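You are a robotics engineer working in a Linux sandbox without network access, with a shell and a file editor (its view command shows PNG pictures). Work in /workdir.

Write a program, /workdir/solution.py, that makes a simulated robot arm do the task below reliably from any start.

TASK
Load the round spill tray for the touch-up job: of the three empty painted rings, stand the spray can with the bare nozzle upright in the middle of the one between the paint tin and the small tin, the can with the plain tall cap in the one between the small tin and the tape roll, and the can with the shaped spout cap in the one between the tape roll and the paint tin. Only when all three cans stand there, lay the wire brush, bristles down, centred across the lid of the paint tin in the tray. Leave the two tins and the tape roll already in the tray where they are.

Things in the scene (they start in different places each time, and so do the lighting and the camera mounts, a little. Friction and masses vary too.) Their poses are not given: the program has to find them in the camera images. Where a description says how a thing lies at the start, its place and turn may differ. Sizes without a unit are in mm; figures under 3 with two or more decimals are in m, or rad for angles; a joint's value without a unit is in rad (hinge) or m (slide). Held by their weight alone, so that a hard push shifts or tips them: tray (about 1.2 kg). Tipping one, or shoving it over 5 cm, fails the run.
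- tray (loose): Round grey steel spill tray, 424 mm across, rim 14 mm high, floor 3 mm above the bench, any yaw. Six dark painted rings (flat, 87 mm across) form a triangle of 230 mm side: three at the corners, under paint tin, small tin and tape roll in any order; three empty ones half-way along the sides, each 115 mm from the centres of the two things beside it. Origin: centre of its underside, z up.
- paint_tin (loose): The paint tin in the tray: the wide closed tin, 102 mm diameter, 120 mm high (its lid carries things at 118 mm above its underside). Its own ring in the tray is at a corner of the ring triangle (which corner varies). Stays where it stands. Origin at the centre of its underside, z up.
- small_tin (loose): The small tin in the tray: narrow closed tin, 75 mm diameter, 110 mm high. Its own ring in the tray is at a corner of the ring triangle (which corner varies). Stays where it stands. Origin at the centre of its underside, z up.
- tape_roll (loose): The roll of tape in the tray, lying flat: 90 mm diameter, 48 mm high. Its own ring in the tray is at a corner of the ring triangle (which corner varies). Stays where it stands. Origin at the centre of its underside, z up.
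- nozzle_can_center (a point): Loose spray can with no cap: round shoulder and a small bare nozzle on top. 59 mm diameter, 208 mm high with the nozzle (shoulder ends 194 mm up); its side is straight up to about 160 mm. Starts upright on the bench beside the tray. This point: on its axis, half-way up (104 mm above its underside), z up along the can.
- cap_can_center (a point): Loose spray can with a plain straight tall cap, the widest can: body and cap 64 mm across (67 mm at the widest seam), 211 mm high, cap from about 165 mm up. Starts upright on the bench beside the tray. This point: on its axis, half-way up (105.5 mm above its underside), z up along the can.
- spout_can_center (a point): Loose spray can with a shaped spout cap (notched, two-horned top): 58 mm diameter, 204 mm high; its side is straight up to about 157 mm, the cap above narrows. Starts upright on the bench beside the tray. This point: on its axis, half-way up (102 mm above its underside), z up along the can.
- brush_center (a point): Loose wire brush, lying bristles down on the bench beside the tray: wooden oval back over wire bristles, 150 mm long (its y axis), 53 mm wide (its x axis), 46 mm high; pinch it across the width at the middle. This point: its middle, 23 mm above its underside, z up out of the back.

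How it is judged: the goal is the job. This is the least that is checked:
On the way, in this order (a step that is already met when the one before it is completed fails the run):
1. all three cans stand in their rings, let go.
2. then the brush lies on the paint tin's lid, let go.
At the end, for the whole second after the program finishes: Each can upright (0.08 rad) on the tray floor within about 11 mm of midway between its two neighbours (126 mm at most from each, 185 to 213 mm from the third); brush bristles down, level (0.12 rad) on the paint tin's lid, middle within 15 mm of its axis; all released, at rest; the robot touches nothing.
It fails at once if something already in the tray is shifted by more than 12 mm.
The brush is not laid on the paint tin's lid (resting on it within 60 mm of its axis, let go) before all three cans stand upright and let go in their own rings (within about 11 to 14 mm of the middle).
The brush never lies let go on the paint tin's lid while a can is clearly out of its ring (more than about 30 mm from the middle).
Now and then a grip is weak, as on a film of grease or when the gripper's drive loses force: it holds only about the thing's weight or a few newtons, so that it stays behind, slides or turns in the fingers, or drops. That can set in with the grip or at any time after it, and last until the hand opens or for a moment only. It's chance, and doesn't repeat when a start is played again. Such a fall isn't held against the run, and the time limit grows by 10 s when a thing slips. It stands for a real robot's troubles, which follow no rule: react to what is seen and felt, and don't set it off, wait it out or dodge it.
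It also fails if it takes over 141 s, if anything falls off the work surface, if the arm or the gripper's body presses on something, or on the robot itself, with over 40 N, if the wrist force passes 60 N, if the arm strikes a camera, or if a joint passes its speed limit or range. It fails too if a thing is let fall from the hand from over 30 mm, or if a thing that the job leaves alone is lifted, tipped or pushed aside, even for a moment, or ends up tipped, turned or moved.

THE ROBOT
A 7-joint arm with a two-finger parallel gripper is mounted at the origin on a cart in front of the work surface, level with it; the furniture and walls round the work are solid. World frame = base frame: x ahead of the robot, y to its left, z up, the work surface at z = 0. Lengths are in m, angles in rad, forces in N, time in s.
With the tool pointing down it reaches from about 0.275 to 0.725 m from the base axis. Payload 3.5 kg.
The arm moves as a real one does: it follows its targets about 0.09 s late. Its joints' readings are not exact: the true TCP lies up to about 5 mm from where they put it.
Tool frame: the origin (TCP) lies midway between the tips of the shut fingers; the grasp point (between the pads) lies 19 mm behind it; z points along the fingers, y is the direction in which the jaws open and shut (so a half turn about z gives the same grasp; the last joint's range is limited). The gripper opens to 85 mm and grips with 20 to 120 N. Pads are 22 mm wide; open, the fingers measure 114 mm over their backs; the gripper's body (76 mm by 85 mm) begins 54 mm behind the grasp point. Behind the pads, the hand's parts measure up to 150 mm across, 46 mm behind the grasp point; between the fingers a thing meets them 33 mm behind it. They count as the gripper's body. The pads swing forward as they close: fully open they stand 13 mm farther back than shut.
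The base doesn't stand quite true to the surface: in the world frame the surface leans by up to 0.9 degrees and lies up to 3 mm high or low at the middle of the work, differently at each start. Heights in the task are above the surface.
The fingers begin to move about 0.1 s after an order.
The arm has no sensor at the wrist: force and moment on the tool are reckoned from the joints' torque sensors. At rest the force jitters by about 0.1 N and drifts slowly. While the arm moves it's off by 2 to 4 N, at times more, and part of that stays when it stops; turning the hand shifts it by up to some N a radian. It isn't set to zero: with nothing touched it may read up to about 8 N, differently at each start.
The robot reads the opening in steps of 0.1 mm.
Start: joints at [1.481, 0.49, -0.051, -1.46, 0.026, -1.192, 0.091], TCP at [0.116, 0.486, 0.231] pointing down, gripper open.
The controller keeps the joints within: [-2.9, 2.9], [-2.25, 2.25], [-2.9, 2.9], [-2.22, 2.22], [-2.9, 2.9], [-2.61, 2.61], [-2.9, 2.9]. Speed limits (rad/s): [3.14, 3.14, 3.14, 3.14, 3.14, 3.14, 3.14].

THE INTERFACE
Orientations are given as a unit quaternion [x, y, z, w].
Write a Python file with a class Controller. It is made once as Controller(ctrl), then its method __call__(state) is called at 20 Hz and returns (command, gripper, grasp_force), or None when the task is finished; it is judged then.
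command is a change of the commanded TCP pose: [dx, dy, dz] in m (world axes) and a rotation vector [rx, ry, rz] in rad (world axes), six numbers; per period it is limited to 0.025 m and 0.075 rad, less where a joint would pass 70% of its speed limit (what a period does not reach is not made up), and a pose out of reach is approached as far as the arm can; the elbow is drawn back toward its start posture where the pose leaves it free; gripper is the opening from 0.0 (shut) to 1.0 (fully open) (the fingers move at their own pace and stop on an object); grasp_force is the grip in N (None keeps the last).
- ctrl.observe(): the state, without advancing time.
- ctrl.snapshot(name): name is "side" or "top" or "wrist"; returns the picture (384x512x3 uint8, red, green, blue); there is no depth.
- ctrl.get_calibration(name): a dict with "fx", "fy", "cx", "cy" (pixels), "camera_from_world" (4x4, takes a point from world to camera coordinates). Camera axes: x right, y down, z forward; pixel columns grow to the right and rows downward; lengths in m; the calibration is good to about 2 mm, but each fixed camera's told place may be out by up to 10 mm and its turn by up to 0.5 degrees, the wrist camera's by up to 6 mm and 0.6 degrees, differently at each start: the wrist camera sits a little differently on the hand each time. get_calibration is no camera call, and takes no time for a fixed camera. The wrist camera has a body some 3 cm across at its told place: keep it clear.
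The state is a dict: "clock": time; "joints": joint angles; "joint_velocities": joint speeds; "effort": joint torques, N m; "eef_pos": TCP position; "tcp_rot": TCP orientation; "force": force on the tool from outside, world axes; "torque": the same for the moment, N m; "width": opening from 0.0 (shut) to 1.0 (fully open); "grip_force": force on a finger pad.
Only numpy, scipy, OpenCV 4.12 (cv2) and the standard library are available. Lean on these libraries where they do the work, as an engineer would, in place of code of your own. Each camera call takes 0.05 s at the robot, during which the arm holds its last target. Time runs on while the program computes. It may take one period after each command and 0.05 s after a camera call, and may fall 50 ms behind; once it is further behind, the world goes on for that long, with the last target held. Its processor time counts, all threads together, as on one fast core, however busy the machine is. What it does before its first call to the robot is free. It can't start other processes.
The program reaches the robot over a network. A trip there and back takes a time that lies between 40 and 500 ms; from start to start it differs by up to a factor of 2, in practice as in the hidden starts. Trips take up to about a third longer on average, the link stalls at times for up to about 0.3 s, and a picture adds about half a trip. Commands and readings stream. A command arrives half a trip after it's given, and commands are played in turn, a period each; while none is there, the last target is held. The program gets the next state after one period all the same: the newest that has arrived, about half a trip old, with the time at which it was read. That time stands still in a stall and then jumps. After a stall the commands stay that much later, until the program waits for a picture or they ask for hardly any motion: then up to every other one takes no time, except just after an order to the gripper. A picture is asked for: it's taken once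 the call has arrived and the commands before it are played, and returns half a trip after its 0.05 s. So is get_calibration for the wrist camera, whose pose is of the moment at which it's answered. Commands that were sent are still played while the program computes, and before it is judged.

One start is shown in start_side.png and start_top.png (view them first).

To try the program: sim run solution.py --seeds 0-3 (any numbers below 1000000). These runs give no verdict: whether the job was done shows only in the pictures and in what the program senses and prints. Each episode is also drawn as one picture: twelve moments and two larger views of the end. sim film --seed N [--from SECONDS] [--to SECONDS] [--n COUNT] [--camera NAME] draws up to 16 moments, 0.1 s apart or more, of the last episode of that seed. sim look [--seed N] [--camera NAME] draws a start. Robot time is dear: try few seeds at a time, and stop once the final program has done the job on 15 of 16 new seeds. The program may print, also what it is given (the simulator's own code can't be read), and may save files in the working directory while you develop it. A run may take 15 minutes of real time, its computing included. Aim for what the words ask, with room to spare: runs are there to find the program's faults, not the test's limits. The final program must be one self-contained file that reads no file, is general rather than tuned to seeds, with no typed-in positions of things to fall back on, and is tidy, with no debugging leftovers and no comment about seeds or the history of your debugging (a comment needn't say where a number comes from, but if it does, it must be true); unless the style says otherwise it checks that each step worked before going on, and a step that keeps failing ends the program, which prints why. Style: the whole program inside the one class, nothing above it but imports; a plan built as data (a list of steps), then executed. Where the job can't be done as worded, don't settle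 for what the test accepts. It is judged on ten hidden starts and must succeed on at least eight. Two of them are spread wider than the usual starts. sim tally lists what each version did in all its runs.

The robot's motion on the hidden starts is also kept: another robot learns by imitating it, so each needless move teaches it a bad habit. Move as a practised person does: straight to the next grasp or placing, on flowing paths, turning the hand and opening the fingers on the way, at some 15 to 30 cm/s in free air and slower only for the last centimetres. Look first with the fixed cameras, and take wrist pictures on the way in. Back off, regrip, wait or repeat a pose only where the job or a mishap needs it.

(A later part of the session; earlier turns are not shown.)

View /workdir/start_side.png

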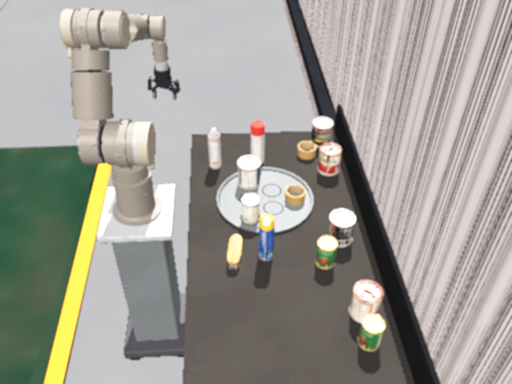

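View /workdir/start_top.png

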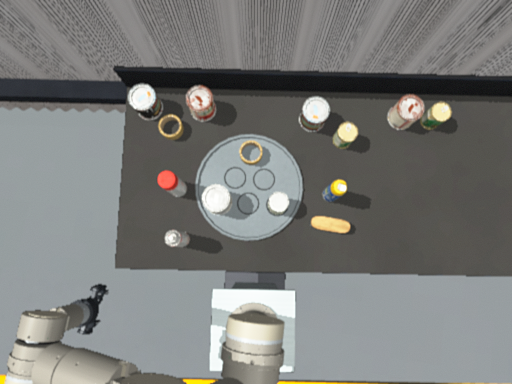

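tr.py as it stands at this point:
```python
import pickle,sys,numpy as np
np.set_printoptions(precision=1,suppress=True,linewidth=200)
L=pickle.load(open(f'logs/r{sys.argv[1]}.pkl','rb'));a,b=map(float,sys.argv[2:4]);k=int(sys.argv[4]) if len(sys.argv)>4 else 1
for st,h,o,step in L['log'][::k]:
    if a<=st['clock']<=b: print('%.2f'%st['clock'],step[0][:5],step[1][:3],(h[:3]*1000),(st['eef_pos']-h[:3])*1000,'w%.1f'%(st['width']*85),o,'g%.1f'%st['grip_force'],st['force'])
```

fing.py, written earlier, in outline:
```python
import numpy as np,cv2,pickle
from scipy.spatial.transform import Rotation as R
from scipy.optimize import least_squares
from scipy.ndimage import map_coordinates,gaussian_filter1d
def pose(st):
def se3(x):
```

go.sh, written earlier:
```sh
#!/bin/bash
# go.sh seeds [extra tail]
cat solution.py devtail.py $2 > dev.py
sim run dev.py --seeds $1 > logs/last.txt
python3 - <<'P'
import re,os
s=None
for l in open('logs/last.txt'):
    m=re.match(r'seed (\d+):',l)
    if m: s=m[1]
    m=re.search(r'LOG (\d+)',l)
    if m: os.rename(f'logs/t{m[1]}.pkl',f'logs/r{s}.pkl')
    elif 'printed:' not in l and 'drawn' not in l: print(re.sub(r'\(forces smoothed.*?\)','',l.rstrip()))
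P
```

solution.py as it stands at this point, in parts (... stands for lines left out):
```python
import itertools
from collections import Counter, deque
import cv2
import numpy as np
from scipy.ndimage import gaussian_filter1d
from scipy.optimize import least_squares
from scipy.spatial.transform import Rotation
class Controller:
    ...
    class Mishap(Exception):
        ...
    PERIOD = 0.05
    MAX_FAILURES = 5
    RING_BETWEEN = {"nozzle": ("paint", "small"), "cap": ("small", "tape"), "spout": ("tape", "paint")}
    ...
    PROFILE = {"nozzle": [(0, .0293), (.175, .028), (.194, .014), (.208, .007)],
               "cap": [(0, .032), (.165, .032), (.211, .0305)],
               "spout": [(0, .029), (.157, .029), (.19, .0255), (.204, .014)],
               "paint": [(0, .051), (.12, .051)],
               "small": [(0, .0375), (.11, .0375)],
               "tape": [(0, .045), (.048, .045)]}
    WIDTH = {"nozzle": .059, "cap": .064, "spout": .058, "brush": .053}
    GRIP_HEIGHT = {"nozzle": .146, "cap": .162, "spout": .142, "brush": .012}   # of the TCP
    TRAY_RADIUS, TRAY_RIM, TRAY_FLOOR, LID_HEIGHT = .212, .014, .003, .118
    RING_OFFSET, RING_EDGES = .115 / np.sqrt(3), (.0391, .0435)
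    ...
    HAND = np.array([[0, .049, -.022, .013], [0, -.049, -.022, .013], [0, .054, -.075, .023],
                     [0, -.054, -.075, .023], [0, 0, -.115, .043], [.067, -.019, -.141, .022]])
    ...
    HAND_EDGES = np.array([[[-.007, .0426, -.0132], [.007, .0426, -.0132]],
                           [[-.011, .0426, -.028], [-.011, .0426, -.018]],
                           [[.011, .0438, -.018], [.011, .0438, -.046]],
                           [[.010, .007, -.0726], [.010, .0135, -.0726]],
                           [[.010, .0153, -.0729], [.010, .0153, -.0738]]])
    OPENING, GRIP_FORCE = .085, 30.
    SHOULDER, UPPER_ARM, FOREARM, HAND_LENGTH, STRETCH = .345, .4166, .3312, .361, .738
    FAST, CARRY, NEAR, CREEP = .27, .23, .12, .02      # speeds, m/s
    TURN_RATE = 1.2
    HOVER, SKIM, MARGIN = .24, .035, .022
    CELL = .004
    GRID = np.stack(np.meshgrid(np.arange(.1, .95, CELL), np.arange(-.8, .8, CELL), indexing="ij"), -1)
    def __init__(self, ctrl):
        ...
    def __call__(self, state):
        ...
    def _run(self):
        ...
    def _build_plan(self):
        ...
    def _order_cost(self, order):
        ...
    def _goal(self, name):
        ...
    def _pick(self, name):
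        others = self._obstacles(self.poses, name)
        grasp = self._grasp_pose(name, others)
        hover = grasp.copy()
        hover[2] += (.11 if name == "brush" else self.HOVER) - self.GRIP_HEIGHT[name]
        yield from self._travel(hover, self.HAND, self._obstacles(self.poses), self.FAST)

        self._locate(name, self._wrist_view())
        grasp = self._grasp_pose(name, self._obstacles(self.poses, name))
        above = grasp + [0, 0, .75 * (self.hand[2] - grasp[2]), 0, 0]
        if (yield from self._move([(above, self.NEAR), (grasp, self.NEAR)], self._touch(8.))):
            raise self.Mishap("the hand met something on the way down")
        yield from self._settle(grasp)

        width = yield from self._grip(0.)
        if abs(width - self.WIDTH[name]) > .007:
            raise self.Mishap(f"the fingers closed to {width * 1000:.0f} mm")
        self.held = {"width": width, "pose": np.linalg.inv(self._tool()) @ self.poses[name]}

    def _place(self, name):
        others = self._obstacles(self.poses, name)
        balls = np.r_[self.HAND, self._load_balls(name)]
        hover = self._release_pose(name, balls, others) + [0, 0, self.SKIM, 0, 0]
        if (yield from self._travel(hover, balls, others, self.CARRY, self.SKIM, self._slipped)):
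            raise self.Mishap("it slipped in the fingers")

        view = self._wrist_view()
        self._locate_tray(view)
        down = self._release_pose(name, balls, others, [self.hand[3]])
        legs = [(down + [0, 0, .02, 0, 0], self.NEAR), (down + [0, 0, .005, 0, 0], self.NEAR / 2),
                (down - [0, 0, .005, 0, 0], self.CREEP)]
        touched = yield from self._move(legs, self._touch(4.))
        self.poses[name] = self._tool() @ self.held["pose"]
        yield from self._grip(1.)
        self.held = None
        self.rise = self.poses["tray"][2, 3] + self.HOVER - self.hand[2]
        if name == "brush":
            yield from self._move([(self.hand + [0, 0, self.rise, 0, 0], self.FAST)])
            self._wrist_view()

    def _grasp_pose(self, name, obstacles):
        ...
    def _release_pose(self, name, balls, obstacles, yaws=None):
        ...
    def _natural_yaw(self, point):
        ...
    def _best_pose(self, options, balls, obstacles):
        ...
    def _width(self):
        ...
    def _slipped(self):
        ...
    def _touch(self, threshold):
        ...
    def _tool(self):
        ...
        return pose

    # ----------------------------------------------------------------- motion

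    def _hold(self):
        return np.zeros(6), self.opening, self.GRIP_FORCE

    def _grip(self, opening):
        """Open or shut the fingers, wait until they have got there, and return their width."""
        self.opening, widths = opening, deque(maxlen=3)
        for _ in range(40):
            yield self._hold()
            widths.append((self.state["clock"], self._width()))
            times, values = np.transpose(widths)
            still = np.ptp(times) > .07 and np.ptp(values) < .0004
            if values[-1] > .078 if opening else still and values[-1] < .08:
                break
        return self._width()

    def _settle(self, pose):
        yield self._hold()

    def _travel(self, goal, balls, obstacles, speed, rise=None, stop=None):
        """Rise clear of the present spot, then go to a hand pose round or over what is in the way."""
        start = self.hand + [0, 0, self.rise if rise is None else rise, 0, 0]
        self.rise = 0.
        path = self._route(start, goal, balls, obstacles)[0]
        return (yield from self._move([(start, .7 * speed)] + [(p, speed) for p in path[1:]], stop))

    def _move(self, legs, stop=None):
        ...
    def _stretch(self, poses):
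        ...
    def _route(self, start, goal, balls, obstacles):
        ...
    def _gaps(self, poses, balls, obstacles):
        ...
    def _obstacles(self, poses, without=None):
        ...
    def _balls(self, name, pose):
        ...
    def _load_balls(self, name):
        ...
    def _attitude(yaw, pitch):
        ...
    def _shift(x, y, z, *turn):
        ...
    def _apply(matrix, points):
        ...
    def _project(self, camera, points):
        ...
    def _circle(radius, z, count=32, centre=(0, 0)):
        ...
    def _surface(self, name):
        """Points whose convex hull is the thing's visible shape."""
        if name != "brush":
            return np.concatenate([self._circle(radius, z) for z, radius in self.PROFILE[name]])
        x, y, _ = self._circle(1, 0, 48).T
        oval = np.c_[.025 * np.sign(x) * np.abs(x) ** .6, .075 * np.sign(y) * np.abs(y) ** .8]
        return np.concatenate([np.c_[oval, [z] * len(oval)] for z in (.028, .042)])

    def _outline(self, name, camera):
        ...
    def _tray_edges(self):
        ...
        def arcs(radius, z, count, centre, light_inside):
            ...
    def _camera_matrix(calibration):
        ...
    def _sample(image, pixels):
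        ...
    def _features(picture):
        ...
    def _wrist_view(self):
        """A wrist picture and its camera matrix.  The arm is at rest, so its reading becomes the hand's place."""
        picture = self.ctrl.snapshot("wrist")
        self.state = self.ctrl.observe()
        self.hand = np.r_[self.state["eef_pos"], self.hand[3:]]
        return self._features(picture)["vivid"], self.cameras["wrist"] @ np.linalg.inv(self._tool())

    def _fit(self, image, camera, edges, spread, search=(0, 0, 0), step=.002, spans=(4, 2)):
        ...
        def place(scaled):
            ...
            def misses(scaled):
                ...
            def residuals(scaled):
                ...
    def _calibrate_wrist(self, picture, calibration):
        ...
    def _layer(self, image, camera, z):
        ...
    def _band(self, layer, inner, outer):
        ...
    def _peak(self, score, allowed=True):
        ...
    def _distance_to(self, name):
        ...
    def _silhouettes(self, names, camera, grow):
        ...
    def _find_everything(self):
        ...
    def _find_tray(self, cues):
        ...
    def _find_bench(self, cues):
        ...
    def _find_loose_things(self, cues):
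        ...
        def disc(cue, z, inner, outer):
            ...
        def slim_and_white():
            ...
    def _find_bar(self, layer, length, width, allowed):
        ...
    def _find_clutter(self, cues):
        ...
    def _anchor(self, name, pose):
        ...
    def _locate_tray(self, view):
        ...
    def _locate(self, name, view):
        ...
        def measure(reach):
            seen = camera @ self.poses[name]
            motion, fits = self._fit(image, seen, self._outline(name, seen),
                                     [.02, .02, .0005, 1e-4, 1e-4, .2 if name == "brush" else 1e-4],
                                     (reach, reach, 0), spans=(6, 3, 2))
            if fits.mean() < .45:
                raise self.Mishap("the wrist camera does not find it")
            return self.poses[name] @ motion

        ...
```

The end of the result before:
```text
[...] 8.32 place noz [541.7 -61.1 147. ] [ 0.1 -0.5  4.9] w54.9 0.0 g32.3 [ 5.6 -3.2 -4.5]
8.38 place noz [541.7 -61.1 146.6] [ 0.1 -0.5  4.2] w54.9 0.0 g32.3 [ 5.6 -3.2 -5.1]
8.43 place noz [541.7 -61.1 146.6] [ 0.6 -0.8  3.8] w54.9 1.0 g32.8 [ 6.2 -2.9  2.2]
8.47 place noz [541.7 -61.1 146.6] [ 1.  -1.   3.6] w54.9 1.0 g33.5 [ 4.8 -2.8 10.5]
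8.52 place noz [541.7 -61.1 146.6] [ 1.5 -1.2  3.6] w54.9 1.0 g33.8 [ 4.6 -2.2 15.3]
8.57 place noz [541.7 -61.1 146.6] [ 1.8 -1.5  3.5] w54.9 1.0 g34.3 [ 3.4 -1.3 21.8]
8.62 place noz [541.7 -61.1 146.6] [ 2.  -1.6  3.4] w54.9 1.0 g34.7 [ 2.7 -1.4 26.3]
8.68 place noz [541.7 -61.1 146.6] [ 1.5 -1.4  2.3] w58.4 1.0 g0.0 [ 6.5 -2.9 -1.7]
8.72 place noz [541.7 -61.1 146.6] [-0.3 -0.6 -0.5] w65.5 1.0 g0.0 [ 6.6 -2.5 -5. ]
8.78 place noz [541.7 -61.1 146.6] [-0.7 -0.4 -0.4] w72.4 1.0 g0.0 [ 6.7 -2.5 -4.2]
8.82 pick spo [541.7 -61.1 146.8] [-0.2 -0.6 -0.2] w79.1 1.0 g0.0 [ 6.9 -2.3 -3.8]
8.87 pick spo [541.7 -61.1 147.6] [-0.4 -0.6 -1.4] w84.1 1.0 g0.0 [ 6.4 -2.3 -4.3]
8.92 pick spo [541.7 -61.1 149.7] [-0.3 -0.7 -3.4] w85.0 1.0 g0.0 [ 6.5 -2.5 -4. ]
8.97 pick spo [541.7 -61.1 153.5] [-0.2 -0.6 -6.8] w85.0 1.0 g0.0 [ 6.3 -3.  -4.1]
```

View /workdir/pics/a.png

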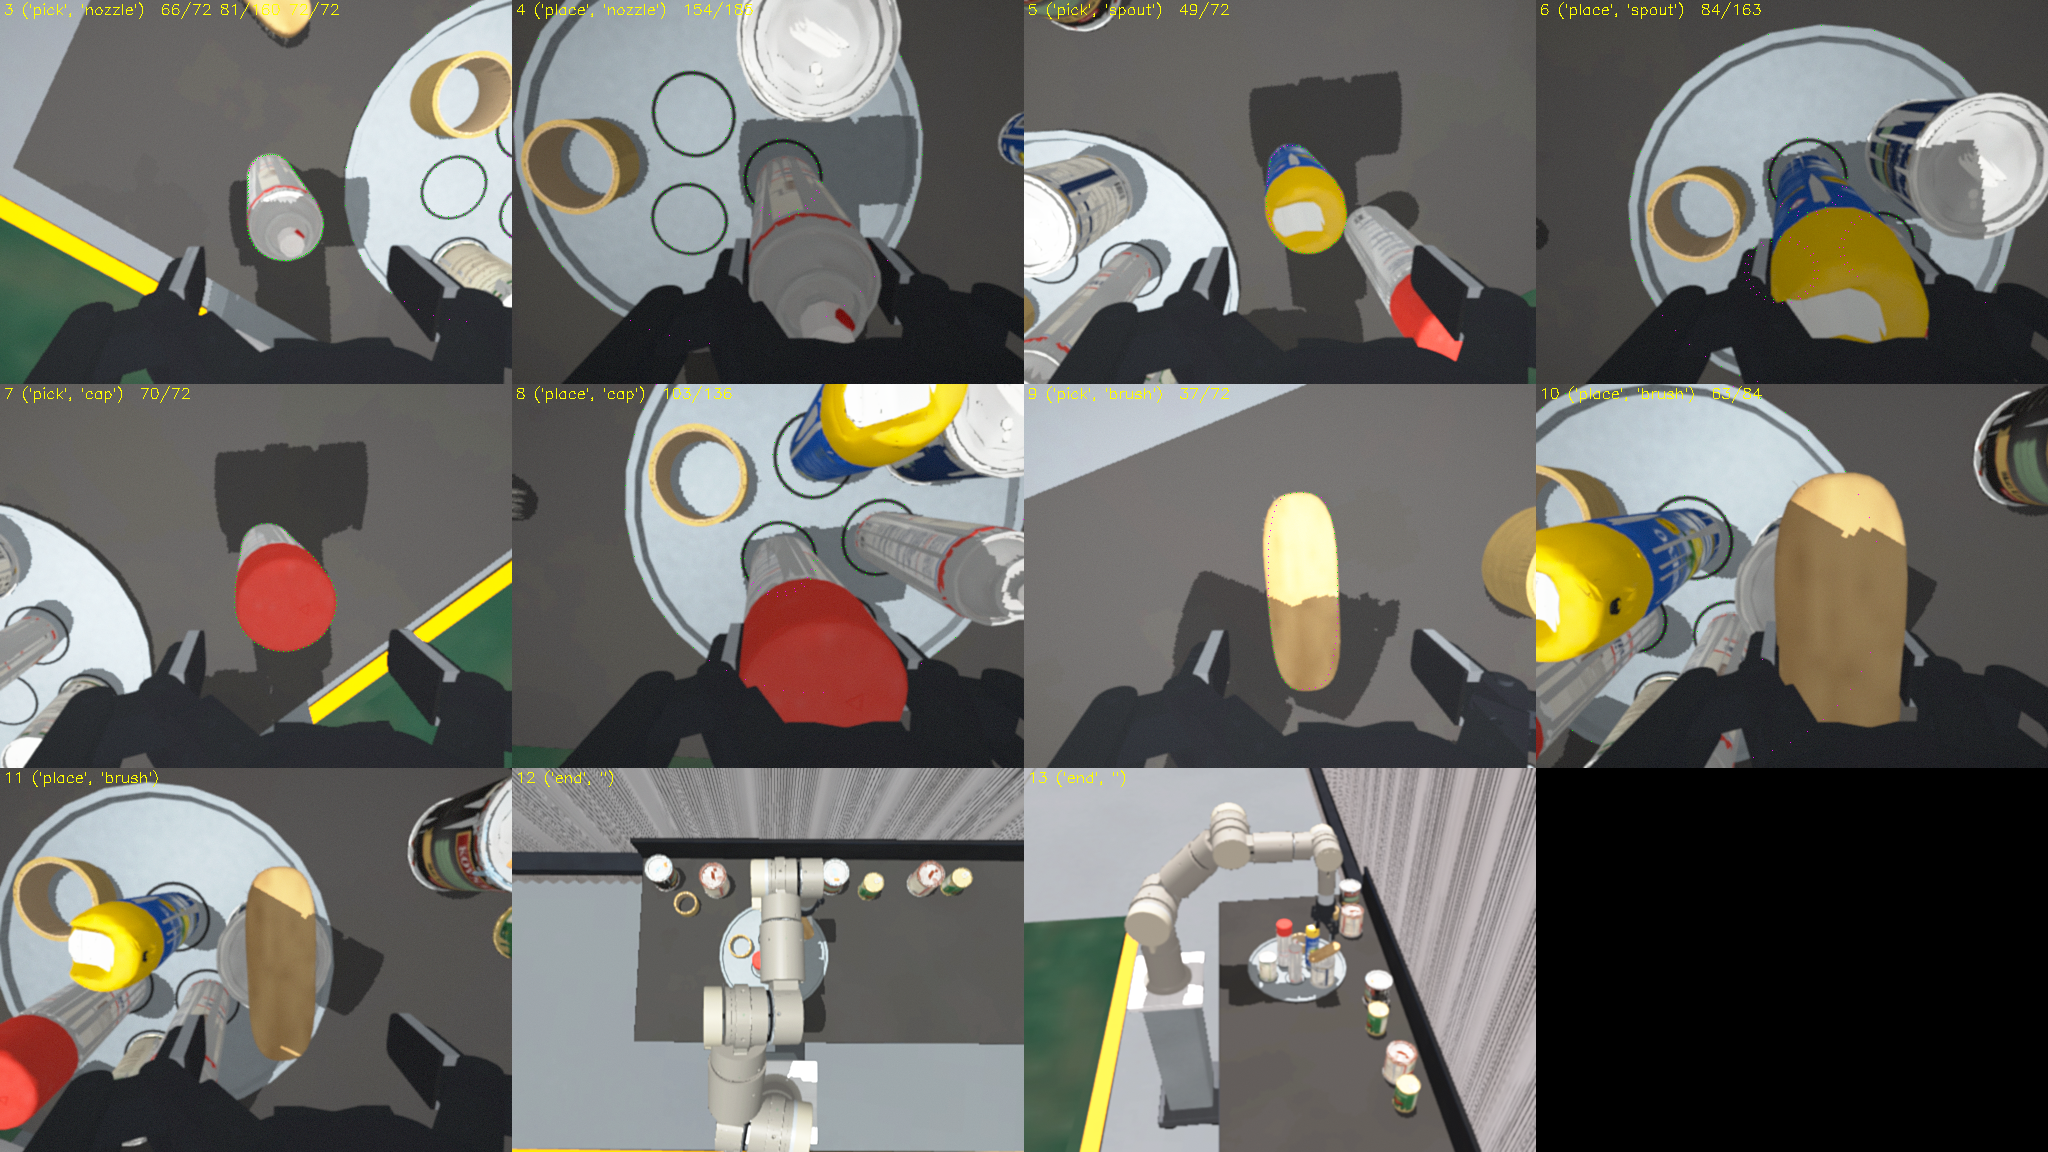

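```bash
cd /workdir; cat > st.py <<'E'
import pickle,sys,numpy as np
np.set_printoptions(precision=1,suppress=True,linewidth=200)
for s in sys.argv[1:]:
    L=pickle.load(open(f'logs/r{s}.pkl','rb'));log=L['log'];out=[]
    segs=[];
    for i,l in enumerate(log):
        if l[3] and l[3][0]=='place' and l[2]==0:
            if not segs or segs[-1][-1]!=i-1: segs.append([])
            segs[-1].append(i)
    for g in segs:
        w=np.array([log[i][0]['width']*85 for i in g]);gf=np.array([log[i][0]['grip_force'] for i in g]);e=g[-1]
        fz=np.array([log[i][0]['force'][2] for i in range(e-25,min(e+8,len(log)))]);fz-=np.median(fz[:8])
        out.append('%s t%.0f w%.1f..%.1f g%.0f..%.0f F%.0f'%(log[g[0]][3][1][:3],log[g[0]][0]['clock'],w.max(),w.min(),gf.max(),gf.min(),fz.max()))
    print(s,' | '.join(out))
E
python3 st.py 0 1; python3 tr.py 0 30.3 31.5;python3 tr.py 0 35.5 36.4; python3 - <<'E'
import pickle,cv2,numpy as np
from solution import Controller as C
from fing import pose
c=C(None);out=[]
for s in(0,1):
    L=pickle.load(open(f'logs/r{s}.pkl','rb'));p=L['pics'][9];cam=p['cams']['wrist']@np.linalg.inv(pose(p['st']))@p['poses']['brush']
    H=cam[:3]@np.array([[.00025,0,-.05],[0,.00025,-.1],[0,0,.038],[0,0,1]]);im=cv2.warpPerspective(p['im'],H,(400,800),flags=cv2.INTER_LINEAR|cv2.WARP_INVERSE_MAP)
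    m=(c._features(im)['tan']>.12).astype(np.uint8);ct=max(cv2.findContours(m,0,1)[0],key=len);(cx,cy),sz,a=cv2.minAreaRect(ct);print(np.array(sz)/4,a)
    a=np.radians(a if sz[0]<sz[1] else a-90);q=(ct[:,0]-[cx,cy])@np.array([[np.cos(a),-np.sin(a)],[np.sin(a),np.cos(a)]])/4
    print([(y,round(np.ptp(q[abs(q[:,1]-y)<1,0])/2,1)) for y in(-72,-68,-60,-50,-30,0,30,50,60,68,72)]);out.append(im[:,:,::-1])
cv2.imwrite('pics/b.png',np.hstack(out))
E
```

View /workdir/pics/film_24_0.png

```text
0 noz t5 w54.9..54.9 g32..32 F34 | spo t13 w55.7..55.7 g32..32 F40 | cap t22 w60.8..60.0 g36..9 F43 | bru t31 w49.0..49.0 g32..31 F26
1 cap t5 w60.9..60.9 g33..33 F29 | spo t12 w55.8..55.8 g33..32 F32 | noz t20 w54.1..54.1 g33..33 F30
30.38 pick bru [561.1 393.5  17.1] [-0.2 -2.1  1.6] w85.0 0.0 g0.0 [ 3.1  3.1 -4.5]
30.43 pick bru [561.1 393.5  17.1] [ 0.4 -1.9  2.4] w85.0 0.0 g0.0 [ 3.5  2.6 -3.6]
30.47 pick bru [561.1 393.5  17.1] [ 0.8 -1.7  2.7] w85.0 0.0 g0.0 [ 3.7  2.6 -3.6]
30.52 pick bru [561.1 393.5  17.1] [ 0.6 -1.8  1.9] w85.0 0.0 g0.0 [ 3.2  2.3 -3.9]
30.57 pick bru [561.1 393.5  17.1] [ 0.2 -1.9  1.1] w85.0 0.0 g0.0 [ 3.   2.3 -3.9]
30.62 pick bru [561.1 393.5  17.1] [ 0.  -2.   0.6] w85.0 0.0 g0.0 [ 3.1  2.7 -3.8]
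30.68 pick bru [561.1 393.5  17.1] [ 0.2 -2.   0.5] w85.0 0.0 g0.0 [ 3.   2.9 -3.5]
30.73 pick bru [561.1 393.5  17.1] [ 0.5 -1.8  0.7] w85.0 0.0 g0.0 [ 2.9  3.  -3.4]
30.77 pick bru [561.1 393.5  17.1] [ 0.8 -1.7  0.9] w80.6 0.0 g0.0 [ 2.7  3.  -3.4]
30.82 pick bru [561.1 393.5  17.1] [ 0.9 -1.6  0.9] w74.0 0.0 g0.0 [ 2.7  2.8 -3.1]
30.88 pick bru [561.1 393.5  17.1] [ 0.9 -1.5  0.8] w67.2 0.0 g0.0 [ 2.6  2.7 -3. ]
30.93 pick bru [561.1 393.5  17.1] [ 0.9 -1.5  0.8] w60.0 0.0 g0.0 [ 2.5  2.7 -2.9]
30.98 pick bru [561.1 393.5  17.1] [ 0.8 -1.4  0.7] w52.6 0.0 g0.0 [ 2.6  2.6 -3.2]
31.02 pick bru [561.1 393.5  17.1] [ 1.5 -1.1  1.4] w49.0 0.0 g31.3 [ 4.8  3.8 -3.9]
31.07 pick bru [561.1 393.5  17.1] [ 1.3 -1.2  1.2] w49.0 0.0 g31.3 [ 2.3  2.4 -4. ]
31.12 place bru [561.1 393.5  17.3] [ 1.3 -1.3  1. ] w49.0 0.0 g31.4 [ 2.3  2.5 -2.8]
31.18 place bru [561.1 393.5  18. ] [ 1.3 -1.3  0.2] w49.0 0.0 g31.8 [1.9 2.5 1.1]
31.23 place bru [561.1 393.5  19.7] [ 1.3 -1.3 -1.5] w49.0 0.0 g31.9 [1.6 2.2 2. ]
31.27 place bru [561.1 393.5  23. ] [ 1.3 -1.3 -4.7] w49.0 0.0 g31.9 [2.  2.6 1.5]
31.32 place bru [561.1 393.4  27.8] [ 1.2 -1.2 -9.5] w49.0 0.0 g31.9 [1.9 2.5 1.5]
31.38 place bru [561.3 392.8  33.9] [  1.1  -0.6 -15.7] w49.0 0.0 g31.9 [1.9 2.4 1.6]
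31.43 place bru [561.7 391.2  41. ] [  0.7   1.1 -22.8] w49.0 0.0 g31.9 [2.  2.4 1.6]
31.48 place bru [562.4 388.1  48.3] [ -0.    4.2 -30.1] w49.0 0.0 g31.8 [2.4 2.5 0.8]
35.51 place bru [653.  -90.7 137.3] [-1.   0.5  6. ] w49.0 0.0 g31.3 [ 5.3 -0.2 -3.9]
35.56 place bru [653.  -90.7 136.2] [-0.7  0.4  4.9] w49.0 0.0 g31.3 [ 5.1 -0.1 -3.6]
35.61 place bru [653.  -90.7 135.2] [-0.6  0.3  3.9] w49.0 0.0 g31.3 [ 4.8 -0.4 -4. ]
35.66 place bru [653.  -90.7 134.2] [-0.6  0.4  3.2] w49.0 0.0 g31.3 [ 5.8  0.2 -4.4]
35.71 place bru [653.  -90.7 133.2] [-0.6  0.6  2.8] w49.0 0.0 g31.3 [ 5.1  0.6 -3.8]
35.76 place bru [653.  -90.7 133.2] [-0.5  0.6  2. ] w49.0 1.0 g32.2 [2.2 1.  7.1]
35.81 place bru [653.  -90.7 133.2] [-0.1  0.5  2. ] w49.0 1.0 g32.4 [1.9 0.9 8.8]
35.85 place bru [653.  -90.7 133.2] [0.2 0.4 2. ] w49.0 1.0 g32.8 [ 0.9  0.5 12.6]
35.90 place bru [653.  -90.7 133.2] [0.6 0.2 1.9] w49.0 1.0 g33.4 [-0.   0.4 18.8]
35.96 place bru [653.  -90.7 133.2] [0.9 0.2 1.9] w49.0 1.0 g33.7 [-0.5  0.5 21.8]
36.01 place bru [653.  -90.7 133.2] [0.7 0.6 0.5] w53.8 1.0 g0.0 [ 3.9  0.5 -0.4]
36.05 place bru [653.  -90.7 133.2] [-0.4  1.2 -1.7] w59.7 1.0 g0.0 [ 5.5  0.4 -3.4]
36.11 place bru [653.  -90.7 133.2] [-0.9  1.1 -2.1] w68.0 1.0 g0.0 [ 5.9  0.8 -3. ]
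36.16 place bru [653.  -90.7 133.2] [-0.7  0.4 -1.7] w74.8 1.0 g0.0 [ 6.4  0.6 -2.7]
36.21 place bru [653.  -90.7 133.5] [-0.8  0.4 -2.2] w81.4 1.0 g0.0 [ 6.4  0.7 -3.1]
36.26 place bru [653.  -90.7 134.7] [-0.7  0.8 -3.7] w84.9 1.0 g0.0 [ 6.2  0.9 -3.7]
36.31 place bru [653.  -90.7 137.6] [-0.5  1.  -6.5] w85.0 1.0 g0.0 [ 6.1  1.2 -3.7]
36.36 place bru [653.  -90.7 143. ] [ -0.4   0.9 -11.9] w85.0 1.0 g0.0 [ 5.8  1.1 -3.8]
36.40 place bru [653.  -90.7 151.1] [ -0.5   0.7 -20.2] w85.0 1.0 g0.0 [ 5.8  1.  -4. ]
[ 52.9408 154.6803] 5.19442892074585
[(-72, np.float64(15.7)), (-68, np.float64(19.0)), (-60, np.float64(22.0)), (-50, np.float64(24.3)), (-30, np.float64(25.8)), (0, np.float64(25.8)), (30, np.float64(26.3)), (50, np.float64(24.9)), (60, np.float64(22.6)), (68, np.float64(19.6)), (72, np.float64(16.4))]
[156.2832  54.061 ] 89.50178527832031
[(-72, np.float64(17.5)), (-68, np.float64(20.1)), (-60, np.float64(23.1)), (-50, np.float64(25.4)), (-30, np.float64(26.8)), (0, np.float64(26.9)), (30, np.float64(26.4)), (50, np.float64(25.0)), (60, np.float64(23.0)), (68, np.float64(20.0)), (72, np.float64(17.1))]
```

```text
The path /workdir/pics/film_24_0.png does not exist. Please provide a valid path.
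```

```bash
cd /workdir; python3 tr.py 0 21.6 26.8 2
```

```text
21.69 place cap [ 425.5 -371.5  161.5] [-0.1 -0.9 -1.4] w60.5 0.0 g33.3 [ 5.3 -5.6 -3.9]
21.79 place cap [ 425.5 -371.5  166.5] [-0.  -0.8 -6.3] w60.0 0.0 g34.1 [ 5.9 -4.9 -2.7]
21.88 place cap [ 425.4 -370.7  177.3] [ -0.   -1.4 -17.3] w60.8 0.0 g9.4 [ 5.7 -5.1 -4.4]
21.99 place cap [ 424.5 -365.3  190.5] [ -0.   -6.1 -28.9] w60.0 0.0 g34.4 [ 5.1 -5.5 -8.6]
22.09 place cap [ 422.4 -352.   201.6] [  0.9 -18.  -32.9] w60.0 0.0 g34.3 [  4.7  -5.1 -10.3]
22.15 place cap [ 419.4 -332.6  210.5] [  4.5 -37.5 -33.5] w60.0 0.0 g34.3 [ 5.5 -5.8 -9.7]
22.15 place cap [ 416.4 -311.4  218.6] [  7.5 -58.7 -41.7] w60.0 0.0 g34.3 [ 5.5 -5.8 -9.7]
22.39 place cap [ 413.9 -290.1  226.8] [ 11.3 -62.2 -21.3] w60.0 0.0 g34.4 [ 6.7 -3.3 -5.7]
22.49 place cap [ 411.9 -268.7  235.1] [  9.6 -83.1 -32.3] w60.0 0.0 g34.3 [  6.7 -10.   -8.3]
22.59 place cap [ 410.7 -247.3  243.5] [  6.7 -86.  -36.2] w60.0 0.0 g34.3 [ 4.4 -6.8 -8.9]
22.69 place cap [ 410.4 -225.9  251.9] [  4.9 -85.4 -34.4] w60.0 0.0 g34.4 [ 5.8 -6.1 -8.5]
22.79 place cap [ 411.1 -204.6  260.3] [  2.  -85.6 -33.6] w60.0 0.0 g34.4 [ 6.2 -4.8 -7.8]
22.89 place cap [ 413.  -183.3  268.9] [ -1.  -85.6 -33.8] w60.0 0.0 g34.4 [ 6.6 -5.3 -7.7]
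22.99 place cap [ 416.  -162.2  277.4] [ -5.7 -85.2 -33.9] w60.0 0.0 g34.4 [ 5.7 -6.9 -7.1]
23.09 place cap [ 420.3 -141.3  285.8] [-10.7 -85.2 -33.7] w60.0 0.0 g34.4 [ 5.7 -6.5 -7.6]
23.19 place cap [ 425.9 -120.5  292.9] [-15.4 -84.6 -32.1] w60.0 0.0 g34.4 [ 3.1 -3.8 -8.5]
23.29 place cap [432.8 -99.4 296.9] [-20.5 -84.4 -27.5] w60.0 0.0 g34.4 [ 5.8 -4.  -8. ]
23.39 place cap [441.1 -78.2 298.1] [-25.7 -84.6 -20. ] w60.0 0.0 g34.4 [ 5.1 -4.9 -8.3]
23.49 place cap [450.5 -57.3 298.2] [-31.9 -84.4 -12.5] w60.0 0.0 g34.4 [ 5.2 -3.6 -7.6]
23.59 place cap [460.8 -36.7 298.2] [-36.8 -84.2  -5.6] w60.0 0.0 g34.4 [ 6.7 -5.4 -7.8]
23.69 place cap [471.5 -17.  297.3] [-40.1 -83.1  -0.5] w60.0 0.0 g34.4 [ 3.8 -4.9 -5.3]
23.79 place cap [481.2   0.  291.9] [-41.6 -78.9   6.7] w60.0 0.0 g34.4 [ 5.8 -3.1 -7.2]
23.89 place cap [488.6  12.6 278.8] [-39.7 -70.7  20.4] w60.0 0.0 g34.4 [ 5.4 -3.5 -8.5]
23.99 place cap [494.3  21.9 259.7] [-35.1 -59.5  39.2] w60.0 0.0 g34.4 [ 5.5 -3.6 -8.2]
24.06 place cap [499.4  30.2 239. ] [-32.9 -54.5  59.5] w60.0 0.0 g34.4 [ 5.  -3.4 -8.6]
24.06 place cap [504.1  37.7 220.1] [-37.5 -62.   78.4] w60.0 0.0 g34.4 [ 5.  -3.4 -8.6]
24.06 place cap [507.2  42.8 207.3] [-40.7 -67.1  91.2] w60.0 0.0 g34.4 [ 5.  -3.4 -8.6]
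24.38 place cap [508.5  44.9 202.2] [-14.3 -22.6  59. ] w60.0 0.0 g34.3 [ 6.8 -0.1 -7.1]
24.49 place cap [508.7  45.2 201.4] [-10.7 -19.   45.9] w60.0 0.0 g34.4 [ 4.7 -2.4 -3.4]
24.99 place cap [507.8  43.4 200.1] [-0.   0.   0.6] w60.0 0.0 g34.4 [ 5.3 -1.3 -6.7]
25.10 place cap [507.9  43.7 196.7] [0.1 0.  4. ] w60.0 0.0 g34.3 [ 5.  -1.3 -7.3]
25.19 place cap [507.9  44.2 190. ] [ 0.6  0.1 11. ] w60.0 0.0 g34.4 [ 5.2 -1.3 -8.1]
25.30 place cap [507.9  44.6 182.6] [ 1.4  0.  17.3] w60.0 0.0 g34.4 [ 4.3 -1.4 -6.7]
25.40 place cap [507.9  44.7 176.6] [ 2.9  0.7 18.5] w60.0 0.0 g34.4 [ 7.3 -2.1 -5.1]
25.49 place cap [507.9  44.7 172.4] [ 1.7  1.2 14.7] w60.0 0.0 g34.4 [ 6.2 -1.3 -4.7]
25.60 place cap [507.9  44.7 169.6] [0.5 1.3 8.9] w60.0 0.0 g34.4 [ 6.6 -1.9 -6.2]
25.70 place cap [507.9  44.7 167.5] [0.6 1.2 6.2] w60.0 0.0 g34.4 [ 6.  -1.9 -4.8]
25.80 place cap [507.9  44.7 165.5] [0.8 1.2 5.1] w60.0 0.0 g34.4 [ 5.7 -1.4 -4.8]
25.89 place cap [507.9  44.7 163.8] [0.9 1.2 4.9] w60.0 0.0 g34.4 [ 5.5 -1.3 -5. ]
26.00 place cap [507.9  44.7 163.1] [0.9 1.1 3.7] w60.0 1.0 g36.5 [ 2.6 -2.6 11.8]
26.10 place cap [507.9  44.7 163.1] [2.  1.  3.7] w60.0 1.0 g37.8 [ 1.9  0.  22.2]
26.20 place cap [507.9  44.7 163.1] [2.2 0.9 3.6] w60.0 1.0 g39.8 [-1.5  0.4 36.9]
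26.30 place cap [507.9  44.7 163.1] [ 0.3  1.2 -0.1] w70.5 1.0 g0.0 [ 6.  -1.4 -6.2]
26.40 pick bru [507.9  44.7 163.3] [ 0.2  1.1 -0.3] w83.5 1.0 g0.0 [ 5.9 -1.7 -4. ]
26.49 pick bru [507.9  44.7 166.2] [-0.2  0.9 -3.6] w85.0 1.0 g0.0 [ 5.7 -2.2 -3.9]
26.60 pick bru [507.9  44.7 175.7] [  0.7   1.2 -12.6] w85.0 1.0 g0.0 [ 5.  -2.5 -4.7]
26.70 pick bru [507.9  44.7 191.7] [  0.5   1.2 -27.7] w85.0 1.0 g0.0 [ 5.1 -2.  -5.5]
26.80 pick bru [508.   44.8 210.2] [ -1.    0.8 -42.1] w85.0 1.0 g0.0 [ 6.4 -2.3 -7.3]
```

```bash
cd /workdir; python3 - <<'E'
s=open('solution.py').read()
def rep(a,b,new):
    global s
    i=s.index(a);j=s.index(b,i);s=s[:i]+new+s[j:]
def r1(a,b):
    global s
    assert a in s,a
    s=s.replace(a,b)
r1('''oval = np.c_[.025 * np.sign(x) * np.abs(x) ** .6, .075 * np.sign(y) * np.abs(y) ** .8]''','''oval = np.c_[.026 * np.sign(x) * np.abs(x) ** .74, .0753 * np.sign(y) * np.abs(y) ** .48]''')
r1("for z in (.028, .042)","for z in (.03, .042)")
r1("        yield from self._settle(grasp)\n","")
rep("    def _settle","    def _travel","")
r1("abs(width - self.WIDTH[name]) > .007","abs(width + .0035 - self.WIDTH[name]) > .005")
rep("        legs = [(down + [0, 0, .02","        self.poses[name] = self._tool() @",'''        legs = [(down + [0, 0, .018, 0, 0], self.NEAR), (down + [0, 0, .004, 0, 0], self.NEAR / 2),
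                (down - [0, 0, .001, 0, 0], self.CREEP)]
        touched = yield from self._move(legs, self._touch(5.))
        if touched:
            yield self._yield_to_contact()
        print(name, 'expect %.1f' % (down[2] * 1000), touched, 'z %.1f' % (self.state["eef_pos"][2] * 1000))
''')
r1("    def _grip(self, opening):",'''    def _yield_to_contact(self):
        """A command that takes back the depth ordered beyond where the hand was stopped."""
        back = np.clip(self.state["eef_pos"][2] - self.hand[2], 0, .02)
        self.hand = self.hand + [0, 0, back, 0, 0]
        return np.array([0, 0, back, 0, 0, 0]), self.opening, self.GRIP_FORCE

    def _grip(self, opening):''')
r1("values[-1] > .078 if","values[-1] > .07 if")
rep('        picture = self.ctrl.snapshot("wrist")\n        self.state','        self.hand = np.r_[self.state["eef_pos"]','''        for _ in range(4):
            picture = self.ctrl.snapshot("wrist")
            self.state = self.ctrl.observe()
            if np.abs(self.state["joint_velocities"]).max() < .08:
                break
''')
r1("[.02, .02, .0005, 1e-4, 1e-4, .2 if name == \"brush\" else 1e-4]","[.02, .02, .001, 1e-4, 1e-4, .2] if name == \"brush\" else [.02, .02, .0002] + [1e-4] * 3")
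open('solution.py','w').write(s)
E
./go.sh 1-12; python3 st.py `seq 1 12`
```

```text
seed 1: ran (35.37 s, 0.22 s of it while the program computed)
  peaks : {'wrist_N': 25.06, 'joint_speed': 0.29}
    cap expect 163.3 False z 163.8
    spout expect 142.9 True z 144.3
    nozzle expect 147.2 True z 147.6
    brush expect 133.2 True z 134.2
    Done.
seed 2: ran (37.34 s, 0.17 s of it while the program computed)
  peaks : {'wrist_N': 45.52, 'joint_speed': 0.27}
    spout expect 144.7 False z 144.1
    nozzle expect 149.5 True z 149.3
    cap expect 163.2 True z 166.3
    brush expect 134.2 True z 133.9
    Done.
seed 3: ran (38.58 s, 0.16 s of it while the program computed)
  peaks : {'wrist_N': 28.72, 'joint_speed': 0.26}
    spout expect 146.1 False z 147.8
    nozzle expect 145.2 True z 148.1
    cap expect 164.4 True z 165.9
    brush expect 130.4 False z 130.2
    Done.
seed 4: stopped at 34.78 s: the force at the wrist passed 60 N (34.78 s, 0.22 s of it while the program computed)
  peaks : {'wrist_N': 61.12, 'joint_speed': 0.3}
    cap expect 166.8 True z 175.2
    spout expect 148.0 True z 149.3
    nozzle expect 150.8 True z 151.1
    brush expect 136.7 False z 138.7
seed 5: ran (35.83 s, 0.22 s of it while the program computed)
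  peaks : {'wrist_N': 32.81, 'joint_speed': 0.25}
    spout expect 145.7 False z 145.2
    nozzle expect 149.6 False z 147.4
    cap expect 162.7 True z 167.0
    brush expect 134.7 True z 135.8
    Done.
seed 6: ran (37.67 s, 0.23 s of it while the program computed)
  peaks : {'wrist_N': 28.51, 'joint_speed': 0.27}
    spout expect 147.8 False z 145.6
    nozzle expect 150.3 True z 149.9
    cap expect 167.3 False z 167.0
    brush expect 136.4 False z 135.9
    Done.
seed 7: ran (31.32 s, 0.22 s of it while the program computed)
  peaks : {'wrist_N': 19.74, 'joint_speed': 0.3}
    spout expect 146.9 False z 145.9
    nozzle expect 152.6 False z 151.0
    cap expect 167.0 True z 168.9
    29.5 s, place brush: it slipped in the fingers
seed 8: ran (36.89 s, 0.2 s of it while the program computed)
  peaks : {'wrist_N': 30.21, 'joint_speed': 0.22}
    cap expect 164.5 False z 165.1
    nozzle expect 148.0 True z 148.1
    spout expect 143.2 True z 144.4
    brush expect 132.4 True z 133.4
    Done.
seed 9: ran (36.72 s, 0.13 s of it while the program computed)
  peaks : {'wrist_N': 39.4, 'joint_speed': 0.3}
    cap expect 164.2 True z 168.7
    spout expect 140.2 True z 142.3
    nozzle expect 146.2 False z 145.0
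    brush expect 129.2 False z 129.1
    Done.
seed 10: ran (35.16 s, 0.14 s of it while the program computed)
  peaks : {'wrist_N': 50.59, 'joint_speed': 0.3}
    nozzle expect 150.5 False z 150.7
    spout expect 145.9 False z 145.5
    cap expect 164.0 True z 167.2
    brush expect 133.1 True z 134.0
    Done.
seed 11: ran (37.23 s, 0.22 s of it while the program computed)
  peaks : {'wrist_N': 30.93, 'joint_speed': 0.29}
    cap expect 162.3 True z 168.0
    spout expect 142.7 False z 143.0
    nozzle expect 144.6 False z 144.9
    brush expect 131.3 True z 131.2
    Done.
seed 12: ran (35.48 s, 0.13 s of it while the program computed)
  peaks : {'wrist_N': 34.83, 'joint_speed': 0.28}
    spout expect 148.4 True z 151.8
    nozzle expect 147.5 True z 149.2
    cap expect 168.2 False z 167.5
    brush expect 134.0 True z 134.2
    Done.
12 run
1 cap t4 w60.9..60.9 g33..33 F18 | spo t12 w55.9..55.9 g33..32 F18 | noz t19 w54.1..54.1 g33..32 F17 | bru t29 w48.7..48.7 g33..32 F28
2 spo t4 w55.6..55.6 g32..32 F6 | noz t13 w54.2..54.2 g33..32 F10 | cap t21 w61.0..61.0 g35..33 F49 | bru t30 w48.8..48.8 g33..32 F13
3 spo t5 w55.4..55.3 g33..32 F25 | noz t13 w54.2..54.2 g34..32 F34 | cap t21 w60.6..60.6 g35..33 F26 | bru t30 w49.1..49.1 g32..32 F22
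Traceback (most recent call last):
  File "/workdir/st.py", line 4, in <module>
    L=pickle.load(open(f'logs/r{s}.pkl','rb'));log=L['log'];out=[]
                  ~~~~^^^^^^^^^^^^^^^^^^^^^^^
FileNotFoundError: [Errno 2] No such file or directory: 'logs/r4.pkl'
```

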